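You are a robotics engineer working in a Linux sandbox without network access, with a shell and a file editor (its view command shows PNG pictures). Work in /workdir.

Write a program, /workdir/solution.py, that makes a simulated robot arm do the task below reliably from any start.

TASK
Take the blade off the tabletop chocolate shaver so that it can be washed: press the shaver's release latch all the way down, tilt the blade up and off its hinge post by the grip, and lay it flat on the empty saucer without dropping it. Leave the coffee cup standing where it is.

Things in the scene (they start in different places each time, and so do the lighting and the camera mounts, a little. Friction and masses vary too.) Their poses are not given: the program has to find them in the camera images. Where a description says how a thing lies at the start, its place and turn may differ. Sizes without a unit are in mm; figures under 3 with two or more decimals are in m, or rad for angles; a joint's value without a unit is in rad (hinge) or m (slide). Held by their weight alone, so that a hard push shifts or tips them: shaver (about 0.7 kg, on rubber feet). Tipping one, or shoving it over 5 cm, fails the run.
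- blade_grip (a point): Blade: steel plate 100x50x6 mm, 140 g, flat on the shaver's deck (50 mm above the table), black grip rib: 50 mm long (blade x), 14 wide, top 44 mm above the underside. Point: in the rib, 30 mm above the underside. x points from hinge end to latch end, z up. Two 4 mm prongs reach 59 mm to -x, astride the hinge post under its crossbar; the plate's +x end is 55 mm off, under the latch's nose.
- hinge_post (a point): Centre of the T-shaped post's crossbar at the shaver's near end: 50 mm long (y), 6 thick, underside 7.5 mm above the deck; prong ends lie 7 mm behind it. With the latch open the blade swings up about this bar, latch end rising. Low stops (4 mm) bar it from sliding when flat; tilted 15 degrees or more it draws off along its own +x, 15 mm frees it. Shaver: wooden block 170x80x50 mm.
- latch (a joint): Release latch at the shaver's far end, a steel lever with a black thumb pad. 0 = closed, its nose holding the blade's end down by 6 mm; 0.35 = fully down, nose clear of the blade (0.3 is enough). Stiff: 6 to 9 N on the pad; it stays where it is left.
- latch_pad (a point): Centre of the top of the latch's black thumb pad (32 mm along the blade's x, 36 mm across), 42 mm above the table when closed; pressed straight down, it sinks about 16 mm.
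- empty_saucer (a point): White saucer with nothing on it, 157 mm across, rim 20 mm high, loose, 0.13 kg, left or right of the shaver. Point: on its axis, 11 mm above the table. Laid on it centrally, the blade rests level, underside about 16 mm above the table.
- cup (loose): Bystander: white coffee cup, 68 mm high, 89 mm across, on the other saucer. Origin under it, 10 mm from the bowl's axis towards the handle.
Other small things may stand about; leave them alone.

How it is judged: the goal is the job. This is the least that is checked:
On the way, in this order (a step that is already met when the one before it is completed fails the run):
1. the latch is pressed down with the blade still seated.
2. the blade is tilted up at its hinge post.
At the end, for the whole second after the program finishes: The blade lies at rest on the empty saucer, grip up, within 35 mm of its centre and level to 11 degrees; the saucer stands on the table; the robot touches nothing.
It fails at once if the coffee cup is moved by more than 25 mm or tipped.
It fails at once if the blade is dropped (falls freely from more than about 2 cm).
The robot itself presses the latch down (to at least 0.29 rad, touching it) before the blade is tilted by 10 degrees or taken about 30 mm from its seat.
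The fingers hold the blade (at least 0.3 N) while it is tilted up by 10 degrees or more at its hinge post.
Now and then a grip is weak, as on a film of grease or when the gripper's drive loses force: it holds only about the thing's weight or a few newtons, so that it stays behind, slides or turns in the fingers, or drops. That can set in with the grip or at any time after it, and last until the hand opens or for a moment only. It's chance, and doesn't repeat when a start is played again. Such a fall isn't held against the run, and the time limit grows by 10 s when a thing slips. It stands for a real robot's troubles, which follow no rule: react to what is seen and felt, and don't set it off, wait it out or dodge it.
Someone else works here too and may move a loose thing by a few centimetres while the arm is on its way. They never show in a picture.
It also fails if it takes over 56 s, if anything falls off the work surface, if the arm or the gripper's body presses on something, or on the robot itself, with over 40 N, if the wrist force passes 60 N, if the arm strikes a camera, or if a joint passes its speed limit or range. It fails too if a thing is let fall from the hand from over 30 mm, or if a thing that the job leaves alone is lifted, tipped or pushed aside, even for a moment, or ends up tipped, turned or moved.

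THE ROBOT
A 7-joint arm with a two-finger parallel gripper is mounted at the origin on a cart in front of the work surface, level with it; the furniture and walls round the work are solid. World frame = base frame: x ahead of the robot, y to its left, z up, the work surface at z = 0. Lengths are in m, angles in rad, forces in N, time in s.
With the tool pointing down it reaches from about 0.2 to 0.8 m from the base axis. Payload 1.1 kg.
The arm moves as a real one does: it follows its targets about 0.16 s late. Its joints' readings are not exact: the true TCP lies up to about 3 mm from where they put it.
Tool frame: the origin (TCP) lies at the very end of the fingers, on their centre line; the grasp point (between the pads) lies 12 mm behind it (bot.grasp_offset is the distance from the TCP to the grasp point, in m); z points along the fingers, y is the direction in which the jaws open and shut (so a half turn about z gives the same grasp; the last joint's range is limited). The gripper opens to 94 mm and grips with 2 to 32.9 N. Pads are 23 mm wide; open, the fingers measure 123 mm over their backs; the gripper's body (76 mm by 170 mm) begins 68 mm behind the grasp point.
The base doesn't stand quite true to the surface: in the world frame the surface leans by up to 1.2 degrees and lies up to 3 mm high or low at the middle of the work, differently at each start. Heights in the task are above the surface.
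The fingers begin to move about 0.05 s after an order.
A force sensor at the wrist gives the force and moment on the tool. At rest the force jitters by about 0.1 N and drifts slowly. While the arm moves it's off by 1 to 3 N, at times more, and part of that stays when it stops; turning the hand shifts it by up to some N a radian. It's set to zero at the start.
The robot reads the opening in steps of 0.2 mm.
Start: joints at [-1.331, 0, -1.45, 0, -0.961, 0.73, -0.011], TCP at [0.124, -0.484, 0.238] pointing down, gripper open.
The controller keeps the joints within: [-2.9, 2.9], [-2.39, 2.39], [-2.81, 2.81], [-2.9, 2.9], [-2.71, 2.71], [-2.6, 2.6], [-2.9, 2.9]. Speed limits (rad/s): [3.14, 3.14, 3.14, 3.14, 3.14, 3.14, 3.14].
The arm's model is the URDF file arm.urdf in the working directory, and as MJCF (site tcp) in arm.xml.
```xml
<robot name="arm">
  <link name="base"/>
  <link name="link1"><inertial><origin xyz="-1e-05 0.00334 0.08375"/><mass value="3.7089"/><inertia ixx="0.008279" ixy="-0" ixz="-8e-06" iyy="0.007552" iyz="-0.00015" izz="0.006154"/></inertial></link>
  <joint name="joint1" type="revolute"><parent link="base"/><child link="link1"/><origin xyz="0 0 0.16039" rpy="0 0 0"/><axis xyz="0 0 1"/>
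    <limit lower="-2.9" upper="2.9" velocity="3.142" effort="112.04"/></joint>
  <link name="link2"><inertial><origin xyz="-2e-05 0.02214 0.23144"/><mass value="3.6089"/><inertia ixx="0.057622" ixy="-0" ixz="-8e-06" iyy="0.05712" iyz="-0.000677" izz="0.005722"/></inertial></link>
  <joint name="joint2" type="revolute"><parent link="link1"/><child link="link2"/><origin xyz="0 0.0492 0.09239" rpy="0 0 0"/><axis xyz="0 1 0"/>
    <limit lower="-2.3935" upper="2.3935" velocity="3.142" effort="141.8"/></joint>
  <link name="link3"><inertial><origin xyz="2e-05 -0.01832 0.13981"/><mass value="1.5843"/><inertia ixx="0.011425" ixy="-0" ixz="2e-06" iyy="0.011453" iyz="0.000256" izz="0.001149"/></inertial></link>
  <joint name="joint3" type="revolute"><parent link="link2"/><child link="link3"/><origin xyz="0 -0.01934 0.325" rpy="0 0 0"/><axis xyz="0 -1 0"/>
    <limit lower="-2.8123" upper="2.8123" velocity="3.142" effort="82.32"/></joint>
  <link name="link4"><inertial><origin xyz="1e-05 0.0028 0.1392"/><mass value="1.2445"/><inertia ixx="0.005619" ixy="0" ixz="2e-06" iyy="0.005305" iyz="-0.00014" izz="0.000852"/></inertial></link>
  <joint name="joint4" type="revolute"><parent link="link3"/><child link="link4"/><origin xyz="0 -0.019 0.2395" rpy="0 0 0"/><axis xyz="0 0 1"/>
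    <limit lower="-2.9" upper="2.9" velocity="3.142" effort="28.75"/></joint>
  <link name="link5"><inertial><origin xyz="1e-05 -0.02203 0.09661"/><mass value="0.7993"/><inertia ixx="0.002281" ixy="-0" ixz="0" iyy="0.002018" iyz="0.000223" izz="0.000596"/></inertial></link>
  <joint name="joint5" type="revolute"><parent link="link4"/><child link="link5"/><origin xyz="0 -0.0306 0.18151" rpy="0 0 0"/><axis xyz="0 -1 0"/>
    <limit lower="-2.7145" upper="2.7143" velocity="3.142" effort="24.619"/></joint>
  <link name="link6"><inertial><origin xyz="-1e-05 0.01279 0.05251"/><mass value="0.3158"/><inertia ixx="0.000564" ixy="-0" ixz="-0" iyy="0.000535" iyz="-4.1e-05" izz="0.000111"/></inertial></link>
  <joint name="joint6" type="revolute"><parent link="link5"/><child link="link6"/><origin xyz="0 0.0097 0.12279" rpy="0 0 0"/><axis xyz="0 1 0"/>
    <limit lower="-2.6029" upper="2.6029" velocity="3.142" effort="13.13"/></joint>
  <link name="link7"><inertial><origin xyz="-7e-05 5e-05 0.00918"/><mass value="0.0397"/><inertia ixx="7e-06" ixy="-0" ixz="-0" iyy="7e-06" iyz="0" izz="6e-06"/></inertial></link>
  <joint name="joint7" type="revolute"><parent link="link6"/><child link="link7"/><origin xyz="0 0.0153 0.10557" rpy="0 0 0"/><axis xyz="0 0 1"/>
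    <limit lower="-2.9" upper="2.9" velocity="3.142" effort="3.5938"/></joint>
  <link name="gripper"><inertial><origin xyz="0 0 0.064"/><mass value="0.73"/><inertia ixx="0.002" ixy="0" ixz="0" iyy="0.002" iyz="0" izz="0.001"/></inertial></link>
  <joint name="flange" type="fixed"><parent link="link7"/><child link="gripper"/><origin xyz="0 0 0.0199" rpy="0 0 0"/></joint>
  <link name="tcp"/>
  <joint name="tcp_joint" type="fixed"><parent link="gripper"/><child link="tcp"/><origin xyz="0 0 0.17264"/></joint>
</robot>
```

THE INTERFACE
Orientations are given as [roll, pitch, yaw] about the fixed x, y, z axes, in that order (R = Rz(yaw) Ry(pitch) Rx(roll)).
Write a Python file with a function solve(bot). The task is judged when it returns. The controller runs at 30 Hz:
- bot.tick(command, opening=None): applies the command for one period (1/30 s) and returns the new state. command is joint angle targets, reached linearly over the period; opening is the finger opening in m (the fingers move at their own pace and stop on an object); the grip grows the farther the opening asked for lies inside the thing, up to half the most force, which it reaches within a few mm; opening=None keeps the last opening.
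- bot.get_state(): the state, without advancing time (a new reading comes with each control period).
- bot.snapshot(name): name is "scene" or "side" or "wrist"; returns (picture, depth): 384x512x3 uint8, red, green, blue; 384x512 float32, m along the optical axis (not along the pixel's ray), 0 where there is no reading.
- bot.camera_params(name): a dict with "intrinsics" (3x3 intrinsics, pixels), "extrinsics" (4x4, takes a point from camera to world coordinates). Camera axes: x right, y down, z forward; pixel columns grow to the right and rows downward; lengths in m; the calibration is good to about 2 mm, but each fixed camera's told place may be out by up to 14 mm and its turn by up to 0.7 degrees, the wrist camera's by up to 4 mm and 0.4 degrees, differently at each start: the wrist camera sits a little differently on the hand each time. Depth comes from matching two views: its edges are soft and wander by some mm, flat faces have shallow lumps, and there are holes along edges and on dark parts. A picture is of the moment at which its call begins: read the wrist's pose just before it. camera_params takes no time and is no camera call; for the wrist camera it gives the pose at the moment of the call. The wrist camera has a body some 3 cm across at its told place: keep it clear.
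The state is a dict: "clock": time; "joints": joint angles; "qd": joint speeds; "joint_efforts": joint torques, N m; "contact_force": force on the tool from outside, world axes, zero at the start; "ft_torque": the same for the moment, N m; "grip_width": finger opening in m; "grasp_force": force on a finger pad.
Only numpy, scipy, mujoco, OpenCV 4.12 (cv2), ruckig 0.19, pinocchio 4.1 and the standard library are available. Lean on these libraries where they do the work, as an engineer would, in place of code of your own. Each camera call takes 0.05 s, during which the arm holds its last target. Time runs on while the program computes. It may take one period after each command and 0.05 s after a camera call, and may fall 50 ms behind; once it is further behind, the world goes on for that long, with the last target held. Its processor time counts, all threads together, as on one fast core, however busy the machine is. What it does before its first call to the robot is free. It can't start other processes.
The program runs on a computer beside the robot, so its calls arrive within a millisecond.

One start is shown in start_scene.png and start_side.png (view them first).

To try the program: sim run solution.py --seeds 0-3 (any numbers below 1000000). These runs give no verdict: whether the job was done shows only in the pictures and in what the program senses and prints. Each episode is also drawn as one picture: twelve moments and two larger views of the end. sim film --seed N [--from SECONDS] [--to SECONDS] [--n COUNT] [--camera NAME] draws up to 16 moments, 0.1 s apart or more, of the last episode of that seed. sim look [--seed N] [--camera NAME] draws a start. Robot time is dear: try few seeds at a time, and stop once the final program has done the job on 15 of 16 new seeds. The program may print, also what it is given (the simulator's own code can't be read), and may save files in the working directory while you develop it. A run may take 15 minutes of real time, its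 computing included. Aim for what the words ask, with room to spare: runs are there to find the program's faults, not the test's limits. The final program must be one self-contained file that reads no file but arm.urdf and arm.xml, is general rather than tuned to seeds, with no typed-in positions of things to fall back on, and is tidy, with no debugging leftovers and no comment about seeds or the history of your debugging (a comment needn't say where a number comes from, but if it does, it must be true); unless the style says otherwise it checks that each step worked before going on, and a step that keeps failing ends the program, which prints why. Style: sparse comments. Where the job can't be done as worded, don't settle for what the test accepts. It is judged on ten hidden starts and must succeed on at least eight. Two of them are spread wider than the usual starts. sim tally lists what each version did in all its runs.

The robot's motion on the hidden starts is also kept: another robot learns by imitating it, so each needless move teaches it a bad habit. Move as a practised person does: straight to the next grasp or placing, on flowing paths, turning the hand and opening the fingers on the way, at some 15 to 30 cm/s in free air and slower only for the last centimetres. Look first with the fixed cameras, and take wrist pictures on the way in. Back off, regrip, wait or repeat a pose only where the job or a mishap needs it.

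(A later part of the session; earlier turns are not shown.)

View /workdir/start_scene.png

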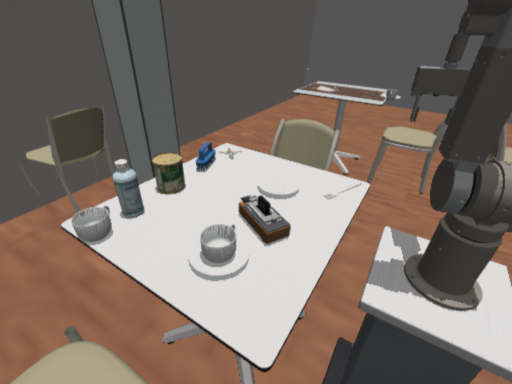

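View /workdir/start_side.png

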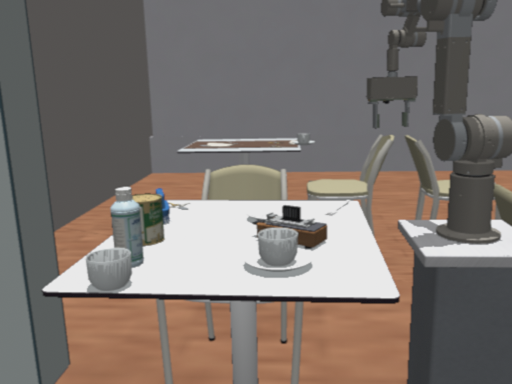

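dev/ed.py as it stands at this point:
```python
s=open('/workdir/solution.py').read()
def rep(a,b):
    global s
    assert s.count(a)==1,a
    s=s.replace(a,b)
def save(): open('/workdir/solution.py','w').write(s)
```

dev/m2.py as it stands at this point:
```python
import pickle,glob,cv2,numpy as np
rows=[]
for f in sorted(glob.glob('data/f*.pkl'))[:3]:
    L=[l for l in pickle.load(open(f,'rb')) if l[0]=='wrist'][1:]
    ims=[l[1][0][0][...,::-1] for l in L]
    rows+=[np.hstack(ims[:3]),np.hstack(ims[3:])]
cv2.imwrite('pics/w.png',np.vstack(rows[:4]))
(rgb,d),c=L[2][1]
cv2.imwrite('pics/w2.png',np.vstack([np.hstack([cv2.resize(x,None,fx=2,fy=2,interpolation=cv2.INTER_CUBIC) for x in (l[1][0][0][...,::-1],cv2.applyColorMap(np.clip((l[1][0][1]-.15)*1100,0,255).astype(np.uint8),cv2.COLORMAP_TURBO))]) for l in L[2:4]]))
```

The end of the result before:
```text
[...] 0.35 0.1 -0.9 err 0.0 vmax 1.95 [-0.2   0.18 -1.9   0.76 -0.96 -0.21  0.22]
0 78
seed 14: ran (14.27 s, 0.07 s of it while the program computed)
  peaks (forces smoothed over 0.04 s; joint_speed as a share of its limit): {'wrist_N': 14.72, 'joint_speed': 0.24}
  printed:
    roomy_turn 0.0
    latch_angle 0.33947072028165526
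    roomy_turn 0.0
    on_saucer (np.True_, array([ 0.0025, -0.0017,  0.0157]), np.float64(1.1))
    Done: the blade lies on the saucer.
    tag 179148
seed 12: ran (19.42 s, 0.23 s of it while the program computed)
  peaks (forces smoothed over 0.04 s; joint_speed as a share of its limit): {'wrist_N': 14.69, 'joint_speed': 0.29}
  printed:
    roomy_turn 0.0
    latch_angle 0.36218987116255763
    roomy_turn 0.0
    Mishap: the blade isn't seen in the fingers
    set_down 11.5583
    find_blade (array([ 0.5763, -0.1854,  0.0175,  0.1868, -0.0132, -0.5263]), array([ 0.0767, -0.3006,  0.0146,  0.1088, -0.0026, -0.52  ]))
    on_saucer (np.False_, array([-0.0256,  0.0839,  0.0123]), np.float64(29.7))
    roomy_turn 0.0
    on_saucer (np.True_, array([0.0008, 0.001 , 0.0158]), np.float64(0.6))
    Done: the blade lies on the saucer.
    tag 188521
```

```bash
cd /workdir; sed -n 1,440p solution.py; wc solution.py; awk 'length>120' solution.py
```

```text
"""Take the blade off the chocolate shaver and lay it on the empty saucer."""
import time

import cv2
import mujoco
import numpy as np
import ruckig
from scipy.optimize import least_squares
from scipy.spatial.transform import Rotation
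from scipy.special import expit

cv2.setNumThreads(1)
MM = 1e-3
DT, LAG, CAMERA_TIME = 1 / 30, 0.16, 0.05


def boxes(*rows):
    """Rows of (x0, x1, y0, y1, z0, z1) in mm -> centres and half sizes in m."""
    b = np.array(rows, float).reshape(-1, 3, 2) * MM
    return b.mean(2), (b[..., 1] - b[..., 0]) / 2


# Blade frame: on the underside below the grip. Shaver frame: on the table below the seated grip.
BLADE_PARTS = [(-45, 55, -25, 25, 0, 6.3), (-25, 25, -7, 7, 6, 44), (-59, -45, -25, 25, 0, 4)]
SEATED_PARTS = [(*b[:4], b[4] + 50, b[5] + 50) for b in BLADE_PARTS]
BODY_PARTS = [(-85, 59, -40, 40, 3, 50), (59, 85, 21, 40, 3, 46), (59, 85, -40, -21, 3, 46),
              (-55, -49, -25, 25, 57.5, 63.5)]
LATCH_PARTS = [(49, 62, -13, 13, 57, 64), (62, 68, -13, 13, 38, 68), (68, 80, -13, 13, 35, 40),
               (80, 112, -18, 18, 36, 42)]
BLADE = boxes(*BLADE_PARTS)
BODY = boxes(*BODY_PARTS)
SHAVER = boxes(*BODY_PARTS, *SEATED_PARTS, *LATCH_PARTS)
LATCH_SWEEP = boxes((56, 118, -20, 20, 10, 72))
LANDING = boxes((-62, 58, -30, 30, -10, 60))
SHAVER_OPEN = boxes(*BODY_PARTS, *SEATED_PARTS)
DECK, PLATE, RIB_TOP, RIB_WIDTH = 0.050, 0.0063, 0.044, 0.014
ON_SIDE = np.radians(117)
PAD_X, PAD_TOP, PAD_TRAVEL = 0.102, 0.042, 0.016
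POST_X, PRONG_X = -0.052, -0.059
SAUCER_R = np.array([0, 26, 38, 54, 62, 70, 76, 78.5]) * MM
SAUCER_Z = np.array([4.6, 4.8, 7.8, 11.4, 14.8, 17.7, 19.5, 19]) * MM
REST_HEIGHT, BLADE_WEIGHT = 0.016, 1.4

# Hand frame: at the TCP, z up along the fingers, x towards the wrist camera.
TOOL = np.diag([-1.0, 1, -1, 1])
HAND_BULK = boxes((-38, 38, -85, 85, 80, 190), (30, 100, -22, 22, 98, 175))
FINGER_FACE_X, BRACKET_Z = 0.0105, 0.1019
GRIP_HEIGHT = 0.028
OPEN, AJAR, SHUT = 0.044, 0.032, 0.0
FIRM_GRIP = 12.0

FAST = 0.28
TILT, RUN_UP, DRAW = np.radians(17.5), np.radians(4), 0.023
LATCH_OPEN = 0.31


class Failure(Exception):
    """The job can't go on."""


class Mishap(Exception):
    """A step went wrong and can be tried again."""


def frame(xyz=(0, 0, 0), yaw=0.0, pitch=0.0, roll=0.0):
    T = np.eye(4)
    T[:3, :3] = Rotation.from_euler("ZYX", [yaw, pitch, roll]).as_matrix()
    T[:3, 3] = xyz
    return T


def shift(x=0.0, y=0.0, z=0.0):
    return frame((x, y, z))


def coords(T):
    return np.r_[T[:3, 3], Rotation.from_matrix(T[:3, :3]).as_euler("ZYX")]


def apply(T, p):
    return np.asarray(p) @ T[:3, :3].T + T[:3, 3]


def local(T, p):
    return (np.asarray(p) - T[:3, 3]) @ T[:3, :3]


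def yaw_of(T):
    return np.arctan2(T[1, 0], T[0, 0])


def lean(A, B):
    return np.arccos(min(1.0, A[:3, 2] @ B[:3, 2]))


def plane(a, b, c):
    """Frame of the plane z = ax + by + c, as near to the world frame as it can be."""
    return frame((0, 0, c), 0, -np.arctan(a), np.arctan(b))


def plane_under(T):
    a, b = -T[:2, 2] / T[2, 2]
    return plane(a, b, T[2, 3] - a * T[0, 3] - b * T[1, 3])


def apart(A, B):
    return np.linalg.norm(A[:2, 3] - B[:2, 3])


def thin(p, n):
    return p[np.linspace(0, len(p) - 1, min(n, len(p))).astype(int)]


def box_distance(model, p):
    d = np.abs(p.T[:, None] - model[0].T[..., None]) - model[1].T[..., None]
    return (np.sqrt((np.maximum(d, 0) ** 2).sum(0)) + np.minimum(d.max(0), 0)).min(0)


def room(model, pose, points):
    """Gap between a model and a cloud, overlooking a few stray points."""
    return np.partition(box_distance(model, local(pose, points)), 3)[3] if len(points) > 3 else 1.0


def saucer_distance(p):
    r = np.hypot(p[:, 0], p[:, 1])
    return np.hypot(p[:, 2] - np.interp(r, SAUCER_R, SAUCER_Z), np.maximum(r - SAUCER_R[-1], 0))


def back_project(depth, K, v, u):
    z = depth[v, u]
    return np.c_[(u - K[0, 2]) * z / K[0, 0], (v - K[1, 2]) * z / K[1, 1], z]


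def correlate(image, kernel):
    return cv2.filter2D(image.astype(np.float32), -1, kernel.astype(np.float32), borderType=cv2.BORDER_CONSTANT)


class View:
    """One picture as a point cloud. `idle` is called between slices of work to keep the arm moving."""

    def __init__(self, rgb, depth, K, camera, table, idle, hand=None):
        self.idle, self.hand = idle, hand
        k = np.ones((3, 3), np.uint8)
        spread = cv2.dilate(depth, k) - cv2.erode(np.where(depth > 0, depth, np.float32(9)), k)
        good = (depth > 0) & (depth < 2) & (spread < 12 * depth / K[0, 0])
        step = 1 if hand is None else 2
        v, u = (step * i for i in np.nonzero(good[::step, ::step]))
        p = apply(camera, back_project(depth, K, v, u))
        keep = (p[:, 0] > 0.17) & (np.hypot(p[:, 0], p[:, 1]) < 1.1) & (p[:, 2] > -0.05) & (p[:, 2] < 0.35)
        if hand is not None:
            q = local(hand, p)
            keep &= (q[:, 2] < -0.003) | ((q[:, 0] > 0.015) & (q[:, 2] < 0.05))
        if keep.sum() < 100:
            raise Failure("a camera shows nothing of the work surface")
        self.points, self.brightness = p[keep], rgb[v[keep], u[keep]].max(1)
        self.noise = 0.001 + 0.002 * np.median(depth[v[keep], u[keep]]) ** 2
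        idle()
        self.table = self.fit_table(table)
        self.flat = local(self.table, self.points)
        idle()

    def fit_table(self, prior):
        p = thin(self.points[self.points[:, 2] < 0.04], 4000)
        if len(p) < 500:
            return prior
        h = local(prior, p)[:, 2]
        count, edges = np.histogram(h, np.arange(-0.04, 0.04, 0.002))
        error = h - edges[np.convolve(count, [1, 2, 1], "same").argmax()] - 0.001
        A = np.c_[p[:, :2], np.ones(len(p))]
        for band in (4, 4, 3, 3, 2, 2):
            near = np.abs(error) < band * self.noise
            a, b, c = np.linalg.lstsq(A[near], p[near, 2], rcond=None)[0]
            error = p[:, 2] - A @ (a, b, c)
        return plane(a, b, c) if np.hypot(a, b) < 0.045 else prior

    def heights(self, near, cell):
        """Top-down map of each cell's highest point (-1 if unseen), and the cells' x and y."""
        centre, reach = ((0.55, 0.0), 0.55) if near is None else (near[:2, 3], 0.2)
        n = int(reach / cell)
        ij = np.round((self.flat[:, :2] - centre) / cell).astype(int) + n
        ok = ((ij >= 0) & (ij <= 2 * n)).all(1)
        h = np.full((2 * n + 1, 2 * n + 1), -1.0, np.float32)
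        np.maximum.at(h, (ij[ok, 0], ij[ok, 1]), self.flat[ok, 2].astype(np.float32))
        axis = np.arange(-n, n + 1) * cell
        return h, centre[0] + axis, centre[1] + axis

    def fit(self, distance, points, pose, free, bands=(3, 1)):
        """Move `pose` along its `free` coordinates onto the points; also gives the share that fits."""
        def moved(x):
            d = np.zeros(6)
            d[list(free)] = x
            return pose @ frame(d[:3] * MM, *np.radians(d[3:]))

        def residual(x):
            self.idle()
            return distance(local(moved(x), points)) / self.noise

        x = np.zeros(len(free))
        for band in bands:
            x = least_squares(residual, x, loss="cauchy", f_scale=band, x_scale=3.0, ftol=1e-3, max_nfev=12).x
        return moved(x), np.mean(np.abs(residual(x)) < 2.5)

    def find_shaver(self, near=None):
        """Pose of the shaver, or None. The latch end is the one away from the robot."""
        cell = 0.005
        h, xs, ys = self.heights(near, cell)
        evidence = 1.0 * ((h > 0.036) & (h < 0.07)) - ((h > -1) & (h < 0.025)) - (h > 0.1)
        gx, gy = np.mgrid[-26:27, -26:27] * cell
        yaws = np.arange(-80, 81, 8) if near is None else np.degrees(yaw_of(near)) + np.arange(-21, 22, 7)
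        best = (-np.inf,)
        for yaw in np.radians(yaws):
            x, y = gx * np.cos(yaw) + gy * np.sin(yaw), np.abs(gy * np.cos(yaw) - gx * np.sin(yaw))
            outside = np.minimum(np.maximum(np.abs(x) - 0.085, y - 0.04),
                                 np.maximum(np.abs(x - 0.09) - 0.022, y - 0.018))
            score = correlate(evidence, (outside < 0) - 0.4 * ((outside > 0.002) & (outside < 0.015)))
            i, j = np.unravel_index(score.argmax(), score.shape)
            best = max(best, (score[i, j], xs[i], ys[j], yaw))
            self.idle()
        return self.refine_shaver(self.table @ frame((best[1], best[2], 0), best[3]))

    def refine_shaver(self, pose, model=SHAVER):
        pose = self.table @ frame((*local(self.table, pose[:3, 3])[:2], 0), yaw_of(pose))
        x, y, z = local(pose, self.points).T
        pick = (np.abs(x - 0.013) < 0.115) & (np.abs(y) < 0.055) & (z > 0.015) & (z < 0.1)
        if model is not SHAVER:
            pick &= (x < 0.045) | (np.abs(y) > 0.02)
        if model is BODY:
            pick &= z < DECK + 0.003
        if pick.sum() < 200:
            return None
        pose, share = self.fit(lambda p: box_distance(model, p), thin(self.points[pick], 1500), pose, [0, 1, 3])
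        if share < 0.8:
            return None
        if self.hand is None or model is BODY:
            return pose
        return self.square_up(pose @ shift(z=DECK)) @ shift(z=-DECK)

    def square_up(self, blade):
        """Sharpen a blade pose sideways and in yaw on the steps at the plate's long edges."""
        def step(p):
            return np.clip(p[:, 2], 0, PLATE) - PLATE * expit((0.025 - np.abs(p[:, 1])) / 0.0007)

        x, y, z = local(blade, self.points).T
        pick = (np.abs(x - 0.005) < 0.045) & (np.abs(np.abs(y) - 0.0245) < 0.004) & (np.abs(z - 0.003) < 0.007)
        if min((pick & (y > 0)).sum(), (pick & (y < 0)).sum()) < 40 or np.ptp(x[pick]) < 0.035:
            return blade
        return self.fit(step, thin(self.points[pick], 1500), blade, [1, 3], bands=(2,))[0]

    def latch_angle(self, shaver):
        x, y, z = local(shaver, self.points).T
        pad = (x > 0.088) & (x < 0.106) & (np.abs(y) < 0.013) & (z > 0.012) & (z < 0.05)
        return -np.arctan(np.polyfit(x[pad], z[pad], 1)[0]) if pad.sum() > 30 else None

    def find_saucer(self, near=None, ignore=None):
        """Pose of a saucer with nothing tall on it (but for the blade at `ignore`), or None."""
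        cell = 0.005
        h, xs, ys = self.heights(near, cell)
        if ignore is not None:
            at = local(self.table, ignore[:3, 3])
            h[np.hypot(xs[:, None] - at[0], ys - at[1]) < 0.066] = -1
        r = np.hypot(*np.mgrid[-20:21, -20:21]) * cell
        seen, rim, tall = h > -1, (h > 0.011) & (h < 0.027), h > 0.035
        score = (correlate(2.0 * rim - seen, (r > 0.056) & (r < 0.078))
                 + correlate(0.5 * ((h > 0.003) & (h < 0.016)) - 0.2 * seen - 3.0 * tall, r < 0.05)
                 - correlate(rim, (r > 0.084) & (r < 0.1)))
        self.idle()
        i, j = np.unravel_index(score.argmax(), score.shape)
        pose = self.table @ shift(xs[i], ys[j])
        x, y, z = local(pose, self.points).T
        pick = (np.hypot(x, y) < 0.088) & (z > 0.008) & (z < 0.026)
        if ignore is not None:
            pick &= box_distance(BLADE, local(ignore, self.points)) > 0.005
        if score[i, j] < 40 or pick.sum() < 60:
            return None
        pose, share = self.fit(saucer_distance, thin(self.points[pick], 1000), pose, [0, 1], bands=(1,))
        return pose if share > 0.6 else None

    def refine_blade(self, pose, free, points, reaches=(0.009, 0.004)):
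        points = points[np.abs(points - pose[:3, 3]).max(1) < 0.09]
        for reach in reaches:
            p = local(pose, points)
            near = points[(box_distance(BLADE, p) < reach) & (p[:, 2] > PLATE - reach)]
            if len(near) < 150:
                return None
            pose, share = self.fit(lambda q: box_distance(BLADE, q), thin(near, 700), pose, free, bands=(1.5,))
        return self.align_rib(pose, points) if share > 0.8 else None

    @staticmethod
    def align_rib(pose, points):
        """Sharpen a blade pose lengthwise on the end of the rib."""
        x, y, z = local(pose, points).T
        rib = x[(np.abs(x) < 0.052) & (np.abs(y) < 0.009) & (z > PLATE + 0.014) & (z < RIB_TOP + 0.004)]
        return pose @ shift(np.percentile(rib, 97) - 0.025) if len(rib) > 20 else pose

    def held_blade(self, expected):
        """Pose of the blade between the fingers, from the part ahead of them, or None."""
        x, y, z = local(expected, self.points).T
        plate = (x > 0.016) & (x < 0.032) & (np.abs(np.abs(y) - 0.017) < 0.005) & (np.abs(z + 0.003) < 0.03)
        if plate.sum() < 40:
            return None
        slope, height = np.polyfit(x[plate], z[plate] - PLATE, 1)
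        pose = self.align_rib(expected @ frame((0, 0, height), 0, -np.arctan(slope)), self.points)
        pose = self.refine_blade(pose, [0, 2, 4], self.points)
        return pose if pose is not None and PLATE - 0.003 < local(pose, self.hand[:3, 3])[2] < RIB_TOP else None

    def find_blade(self, near, shaver, saucer):
        """Pose of a loose blade, its x axis within a quarter turn of that of `near`, or None."""
        keep = (self.flat[:, 2] > 0.003) & (np.linalg.norm(self.points[:, :2] - near[:2, 3], axis=1) < 0.22)
        points, dark = self.points[keep], self.brightness[keep] < 0.3 * np.percentile(self.brightness, 80)
        p = local(shaver, points)
        loose = (box_distance(BODY, p) > 0.003) & (saucer_distance(local(saucer, points)) > 0.003)
        loose &= box_distance(LATCH_SWEEP, p) > 0
        points, dark = points[loose], dark[loose]
        cells = ((points[dark, :2] - near[:2, 3] + 0.23) / 0.004).astype(int)
        grid = np.zeros((116, 116), np.uint8)
        grid[tuple(cells.T)] = 1
        labels = cv2.connectedComponents(cv2.dilate(grid, np.ones((2, 2), np.uint8)))[1][tuple(cells.T)]
        best, most = None, 0
        for label in np.argsort(-np.bincount(labels, minlength=1))[:4]:
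            rib = points[dark][labels == label]
            if len(rib) < 40:
                break
            top = rib[rib[:, 2] > np.percentile(rib[:, 2], 95) - 0.02]
            axis = np.linalg.eigh(np.cov(top[:, :2].T))[1][:, 1]
            axis *= np.copysign(1, axis @ near[:2, 0])
            start = frame((*top[:, :2].mean(0), np.percentile(top[:, 2], 70)), np.arctan2(axis[1], axis[0]))
            guesses = [start @ frame(roll=roll) @ shift(z=-RIB_TOP) for roll in (0, 0.5, -0.5)]
            guesses += [start @ frame(roll=side * ON_SIDE) @ shift(0, -side * 0.007, -0.022) for side in (1, -1)]
            for guess in guesses:
                pose = self.refine_blade(guess, range(6), points, (0.02, 0.01, 0.004))
                if pose is None:
                    continue
                p = local(pose, points)
                on = np.abs(box_distance(BLADE, p)) < 0.002
                on_plate, on_rib = on & (p[:, 2] < PLATE + 0.002), on & dark & (p[:, 2] > 0.02)
                stray = ~on & (np.abs(p[:, 0]) < 0.045) & (np.abs(p[:, 1]) < 0.025) & (np.abs(p[:, 2] - 0.025) < 0.03)
                score = on.sum() - 2 * stray.sum()
                if on_plate.sum() > 100 and on_rib.sum() > 40 and score > max(most, 0.6 * on.sum()):
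                    best, most = pose, score
        return best if best is None or lean(best, self.table) > 0.3 else self.square_up(best)


class Arm:
    """Moves the hand along overlapping jerk-limited strokes, so that corners are rounded."""

    def __init__(self, bot):
        self.model = mujoco.MjModel.from_xml_path("arm.xml")
        self.data = mujoco.MjData(self.model)
        self.bot = bot
        self.state = bot.get_state()
        self.q = np.array(self.state["joints"])
        self.wrist_bend = self.q[4]
        self.base = coords(self.forward(self.q))
        self.strokes = []
        self.t = 0.0
        self.opening = None
        self.watch = None
        self.force = np.array(self.state["contact_force"])
        self.ticked = time.process_time()

    def forward(self, q):
        self.data.qpos[:] = q
        mujoco.mj_kinematics(self.model, self.data)
        T = np.eye(4)
        T[:3, :3], T[:3, 3] = self.data.site_xmat[0].reshape(3, 3), self.data.site_xpos[0]
        return T @ TOOL

    def inverse(self, goal):
        """Joint 5 keeps its bend, but for straightening at long reach; the other six make the pose."""
        q, J, six = self.q.copy(), np.zeros((6, 7)), [0, 1, 2, 3, 5, 6]
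        q[4] = self.wrist_bend * (1 - 0.8 * expit((np.hypot(*goal[:2, 3]) - 0.76) / 0.03))
        for _ in range(4):
            T = self.forward(q)
            error = np.r_[goal[:3, 3] - T[:3, 3], Rotation.from_matrix(goal[:3, :3] @ T[:3, :3].T).as_rotvec()]
            mujoco.mj_comPos(self.model, self.data)
            mujoco.mj_jacSite(self.model, self.data, J[:3], J[3:], 0)
            A = J[:, six]
            q[six] += np.linalg.solve(A.T @ A + 1e-4 * np.eye(6), A.T @ error)
        if np.linalg.norm(error[:3]) > 0.005:
            raise Failure("the hand's goal is out of reach")
        step = np.clip(q, *(self.model.jnt_range.T * 0.98)) - self.q
        return self.q + step / max(1.0, np.abs(step).max() / (2.4 * DT))

    def hand(self):
        return self.forward(self.state["joints"])

    def at(self, t):
        c = self.base.copy()
        for start, profile, path in self.strokes:
            c += path(profile.at_time(min(t - start, profile.duration))[0][0])
        return c

    def goal(self):
        c = self.at(np.inf)
        return frame(c[:3], *c[3:])

    def left(self):
        return max([start + profile.duration - self.t for start, profile, _ in self.strokes], default=0.0)

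    def stroke(self, path, speed):
        """Add the displacement path(s), s from 0 to 1, to whatever motion is under way."""
        d = path(1.0)
        length = max(np.linalg.norm(d[:3]), 0.2 * np.linalg.norm(d[3:]), 1e-4)
        ask, profile = ruckig.InputParameter(1), ruckig.Trajectory(1)
        ask.target_position = [1.0]
        ask.max_velocity, ask.max_acceleration, ask.max_jerk = [speed / length], [0.8 / length], [5.0 / length]
        ruckig.Ruckig(1).calculate(ask, profile)
        self.strokes.append((self.t, profile, path))

    def go(self, pose, speed=FAST):
        d = coords(pose) - self.at(np.inf)
        self.stroke(lambda s: s * d, speed)

    def follow(self, curve, speed):
        first = coords(curve(0.0))
        self.stroke(lambda s: coords(curve(s)) - first, speed)

    def halt(self, at_contact=False):
        """Drop the strokes; at a contact, also take back what the target has run ahead of the hand."""
        self.base = coords(self.hand()) if at_contact else self.at(self.t)
        self.strokes = []

    def tick(self, lead=0.0):
        self.t += DT + lead
        c = self.at(self.t)
        if self.left() <= 0:
            self.halt()
        self.q = self.inverse(frame(c[:3], *c[3:]))
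        self.state = self.bot.tick(self.q, self.opening)
        self.ticked = time.process_time()
        self.force += 0.6 * (self.state["contact_force"] - self.force)
        if self.watch:
            self.watch()

    def idle(self):
        if self.strokes and time.process_time() - self.ticked > 0.022:
            self.tick()

    def run(self, left=0.0, stop=lambda: False):
        """Move until `left` seconds of the motion remain; True if `stop` ended it first."""
  895  4596 39157 solution.py
```

```bash
cd /workdir; cat > dev/edit7.py <<'E'
from ed import *
rep('''LATCH_SWEEP = boxes((56, 118, -20, 20, 10, 72))
LANDING = boxes((-62, 58, -30, 30, -10, 60))
SHAVER_OPEN = boxes(*BODY_PARTS, *SEATED_PARTS)
''','''SHAVER_OPEN = boxes(*BODY_PARTS, *SEATED_PARTS)
LATCH_SWEEP = boxes((56, 118, -20, 20, 10, 72))
LANDING = boxes((-62, 58, -30, 30, -10, 60))
''')
rep('''ON_SIDE = np.radians(117)
''','''ON_SIDE = np.radians(117)  # roll of a blade resting on its rib and one edge
''')
save()
E
python dev/edit7.py; grep -c "def " solution.py; grep "def " solution.py | sort | uniq -d; sim run solution.py --seeds 100-107
```

```text
95
    def __init__(self, bot):
seed 100: ran (13.94 s, 0.07 s of it while the program computed)
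  peaks (forces smoothed over 0.04 s; joint_speed as a share of its limit): {'wrist_N': 13.69, 'joint_speed': 0.28}
  printed:
    Done: the blade lies on the saucer.
seed 101: ran (14.27 s, 0.14 s of it while the program computed)
  peaks (forces smoothed over 0.04 s; joint_speed as a share of its limit): {'wrist_N': 13.17, 'joint_speed': 0.28}
  printed:
    Done: the blade lies on the saucer.
seed 102: ran (13.75 s, 0.08 s of it while the program computed)
  peaks (forces smoothed over 0.04 s; joint_speed as a share of its limit): {'wrist_N': 13.67, 'joint_speed': 0.28}; upsets: ['saucer_empty was moved 26 mm at 2.4 s']
  printed:
    Done: the blade lies on the saucer.
seed 103: ran (13.72 s, 0.09 s of it while the program computed)
  peaks (forces smoothed over 0.04 s; joint_speed as a share of its limit): {'wrist_N': 13.48, 'joint_speed': 0.29}; upsets: ['saucer_empty was moved 18 mm at 1.8 s']
  printed:
    Done: the blade lies on the saucer.
seed 104: ran (17.68 s, 0.08 s of it while the program computed)
  peaks (forces smoothed over 0.04 s; joint_speed as a share of its limit): {'wrist_N': 13.44, 'joint_speed': 0.28}
  printed:
    Mishap: the blade slid in the fingers
    Done: the blade lies on the saucer.
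seed 105: ran (14.8 s, 0.07 s of it while the program computed)
  peaks (forces smoothed over 0.04 s; joint_speed as a share of its limit): {'wrist_N': 13.07, 'joint_speed': 0.3}; upsets: ['saucer_empty was moved 29 mm at 10.4 s']
  printed:
    Done: the blade lies on the saucer.
seed 106: ran (14.02 s, 0.06 s of it while the program computed)
  peaks (forces smoothed over 0.04 s; joint_speed as a share of its limit): {'wrist_N': 13.95, 'joint_speed': 0.28}
  printed:
    Done: the blade lies on the saucer.
seed 107: ran (13.97 s, 0.1 s of it while the program computed)
  peaks (forces smoothed over 0.04 s; joint_speed as a share of its limit): {'wrist_N': 14.6, 'joint_speed': 0.27}
  printed:
    Done: the blade lies on the saucer.
seed 100 drawn, picture: /workdir/pics/film_53_100.png
seed 101 drawn, picture: /workdir/pics/film_53_101.png
seed 102 drawn, picture: /workdir/pics/film_53_102.png
seed 103 drawn, picture: /workdir/pics/film_53_103.png
seed 104 drawn, picture: /workdir/pics/film_53_104.png
seed 105 drawn, picture: /workdir/pics/film_53_105.png
seed 106 drawn, picture: /workdir/pics/film_53_106.png
seed 107 drawn, picture: /workdir/pics/film_53_107.png
8 run
```

```bash
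cd /workdir; sim run solution.py --seeds 108-115 | grep -v drawn; python - <<'E'
import cv2,glob,numpy as np
ims=[]
for s in range(100,116):
    I=cv2.imread(sorted(glob.glob(f'pics/film_*_{s}.png'))[-1]);a=I[675:1125]
    a=np.hstack([a[:,130:470],cv2.resize(a[130:380,680:1100],None,fx=1.5,fy=1.8)]);a=cv2.resize(a,None,fx=.55,fy=.55,interpolation=cv2.INTER_AREA)
    cv2.putText(a,str(s),(5,20),0,.7,(0,0,255),2);ims.append(a)
cv2.imwrite('pics/w.png',np.vstack([np.hstack(ims[i:i+4]) for i in range(0,16,4)]))
E
sim film --seed 104 --from 7.4 --to 13.4 --n 16 --camera side
```

View /workdir/pics/w.png

```text
seed 108: ran (14.13 s, 0.07 s of it while the program computed)
  peaks (forces smoothed over 0.04 s; joint_speed as a share of its limit): {'wrist_N': 12.57, 'joint_speed': 0.29}; upsets: ['saucer_empty was moved 27 mm at 1.6 s']
  printed:
    Done: the blade lies on the saucer.
seed 109: ran (14.43 s, 0.07 s of it while the program computed)
  peaks (forces smoothed over 0.04 s; joint_speed as a share of its limit): {'wrist_N': 13.27, 'joint_speed': 0.29}
  printed:
    Done: the blade lies on the saucer.
seed 110: ran (13.71 s, 0.07 s of it while the program computed)
  peaks (forces smoothed over 0.04 s; joint_speed as a share of its limit): {'wrist_N': 15.29, 'joint_speed': 0.26}
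  printed:
    Done: the blade lies on the saucer.
seed 111: ran (13.53 s, 0.07 s of it while the program computed)
  peaks (forces smoothed over 0.04 s; joint_speed as a share of its limit): {'wrist_N': 13.87, 'joint_speed': 0.25}
  printed:
    Done: the blade lies on the saucer.
seed 112: ran (14.22 s, 0.06 s of it while the program computed)
  peaks (forces smoothed over 0.04 s; joint_speed as a share of its limit): {'wrist_N': 15.25, 'joint_speed': 0.27}
  printed:
    Done: the blade lies on the saucer.
seed 113: ran (14.07 s, 0.07 s of it while the program computed)
  peaks (forces smoothed over 0.04 s; joint_speed as a share of its limit): {'wrist_N': 12.66, 'joint_speed': 0.32}
  printed:
    Done: the blade lies on the saucer.
seed 114: ran (13.42 s, 0.05 s of it while the program computed)
  peaks (forces smoothed over 0.04 s; joint_speed as a share of its limit): {'wrist_N': 13.09, 'joint_speed': 0.28}
  printed:
    Done: the blade lies on the saucer.
seed 115: ran (13.82 s, 0.05 s of it while the program computed)
  peaks (forces smoothed over 0.04 s; joint_speed as a share of its limit): {'wrist_N': 13.28, 'joint_speed': 0.26}
  printed:
    Done: the blade lies on the saucer.
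8 run
picture: /workdir/pics/part_2_104.png
```

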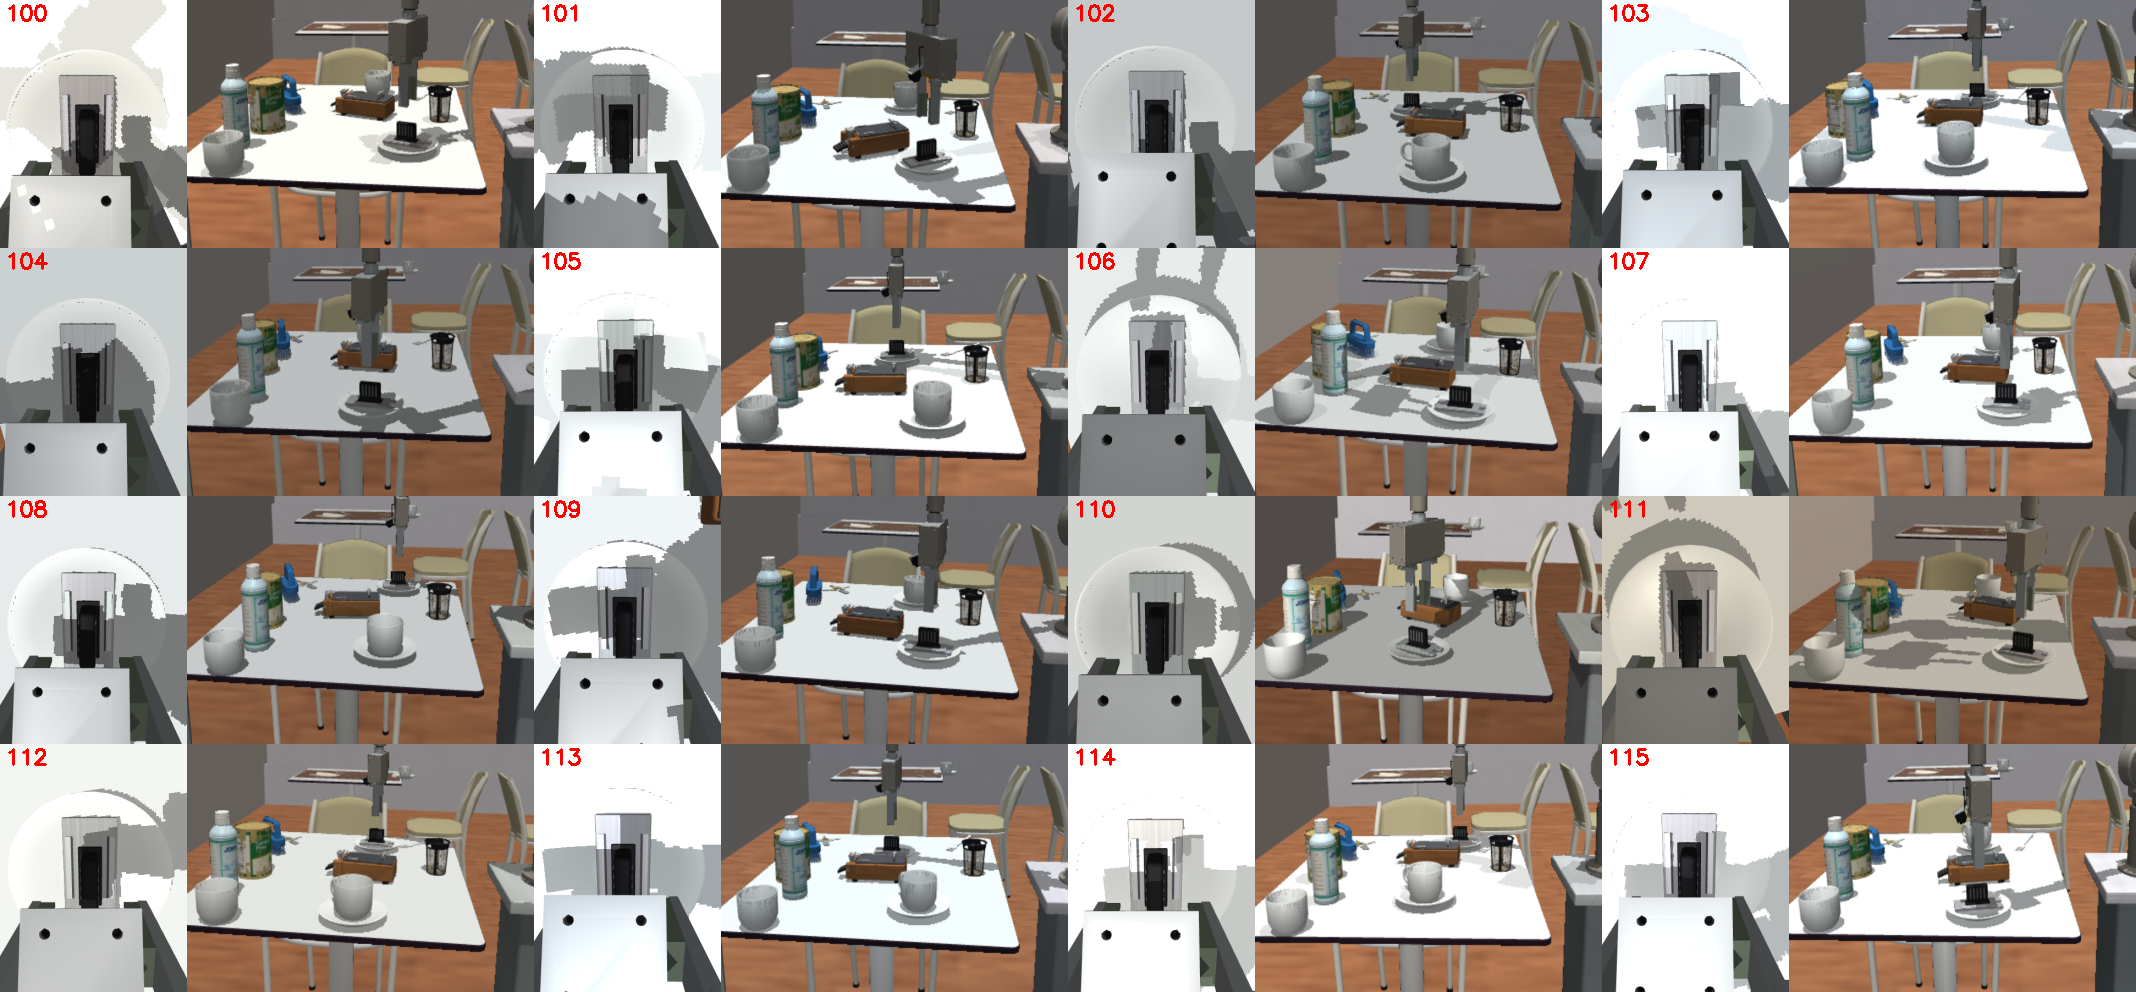

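View /workdir/pics/part_2_104.png

```bash
cd /workdir; sim tally solution.py; sim tally | tail -40; grep -n "print\|seed" solution.py
```

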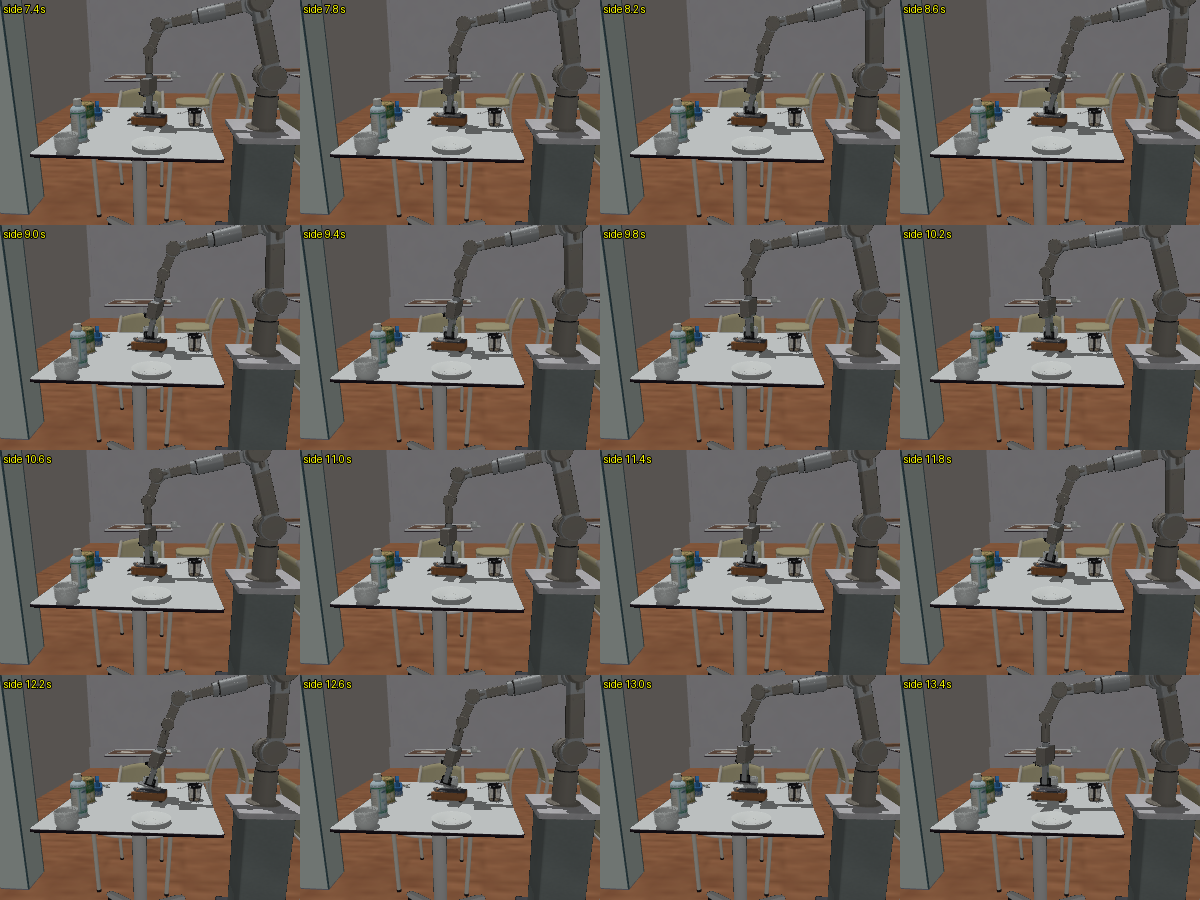

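```text
versions 1-9: 34 runs
version 10, dev/trial_11.py: 1 runs, on seeds 11; peak wrist force 14 N, highest fall 51 mm, largest shift of a thing to be left alone 0 mm
version 11, dev/trial_12.py: 1 runs, on seeds 12; peak wrist force 15 N, highest fall 50 mm, largest shift of a thing to be left alone 0 mm
version 12, dev/trial_10.py: 1 runs, on seeds 10; peak wrist force 41 N, highest fall 16 mm, largest shift of a thing to be left alone 0 mm
version 13, dev/trial_11.py: 1 runs, on seeds 11; peak wrist force 62 N, highest fall 12 mm, largest shift of a thing to be left alone 0 mm
version 14, dev/trial_12.py: 1 runs, on seeds 12; peak wrist force 15 N, highest fall 50 mm, largest shift of a thing to be left alone 0 mm
version 15, dev/trial_13.py: 1 runs, on seeds 13; peak wrist force 17 N, highest fall 6 mm, largest shift of a thing to be left alone 0 mm
version 16, dev/trial_13.py: 1 runs, on seeds 13; peak wrist force 14 N, highest fall 7 mm, largest shift of a thing to be left alone 0 mm
version 17, dev/trial_11.py: 1 runs, on seeds 11; peak wrist force 14 N, highest fall 14 mm, largest shift of a thing to be left alone 0 mm
version 18, dev/trial_10.py: 1 runs, on seeds 10; peak wrist force 13 N, highest fall 13 mm, largest shift of a thing to be left alone 0 mm
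version 19, dev/trial_14.py: 1 runs, on seeds 14; peak wrist force 15 N, highest fall 0 mm, largest shift of a thing to be left alone 0 mm
version 20, dev/trial_12.py: 1 runs, on seeds 12; peak wrist force 15 N, highest fall 42 mm, largest shift of a thing to be left alone 0 mm
version 21, solution.py as it stands: 16 runs, on seeds 100-115; peak wrist force 15 N, highest fall 0 mm, largest shift of a thing to be left alone 0 mm
versions 1-9: 34 runs
version 10, dev/trial_11.py: 1 runs, on seeds 11; peak wrist force 14 N, highest fall 51 mm, largest shift of a thing to be left alone 0 mm
version 11, dev/trial_12.py: 1 runs, on seeds 12; peak wrist force 15 N, highest fall 50 mm, largest shift of a thing to be left alone 0 mm
version 12, dev/trial_10.py: 1 runs, on seeds 10; peak wrist force 41 N, highest fall 16 mm, largest shift of a thing to be left alone 0 mm
version 13, dev/trial_11.py: 1 runs, on seeds 11; peak wrist force 62 N, highest fall 12 mm, largest shift of a thing to be left alone 0 mm
version 14, dev/trial_12.py: 1 runs, on seeds 12; peak wrist force 15 N, highest fall 50 mm, largest shift of a thing to be left alone 0 mm
version 15, dev/trial_13.py: 1 runs, on seeds 13; peak wrist force 17 N, highest fall 6 mm, largest shift of a thing to be left alone 0 mm
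version 16, dev/trial_13.py: 1 runs, on seeds 13; peak wrist force 14 N, highest fall 7 mm, largest shift of a thing to be left alone 0 mm
version 17, dev/trial_11.py: 1 runs, on seeds 11; peak wrist force 14 N, highest fall 14 mm, largest shift of a thing to be left alone 0 mm
version 18, dev/trial_10.py: 1 runs, on seeds 10; peak wrist force 13 N, highest fall 13 mm, largest shift of a thing to be left alone 0 mm
version 19, dev/trial_14.py: 1 runs, on seeds 14; peak wrist force 15 N, highest fall 0 mm, largest shift of a thing to be left alone 0 mm
version 20, dev/trial_12.py: 1 runs, on seeds 12; peak wrist force 15 N, highest fall 42 mm, largest shift of a thing to be left alone 0 mm
version 21, solution.py as it stands: 16 runs, on seeds 100-115; peak wrist force 15 N, highest fall 0 mm, largest shift of a thing to be left alone 0 mm
617:                print("Mishap:", mishap)
878:                    print("Mishap: the blade isn't seen lying level in the middle of the saucer")
880:                print("Mishap:", mishap)
893:        print("Done: the blade lies on the saucer.")
895:        print("Stopped:", failure)
```

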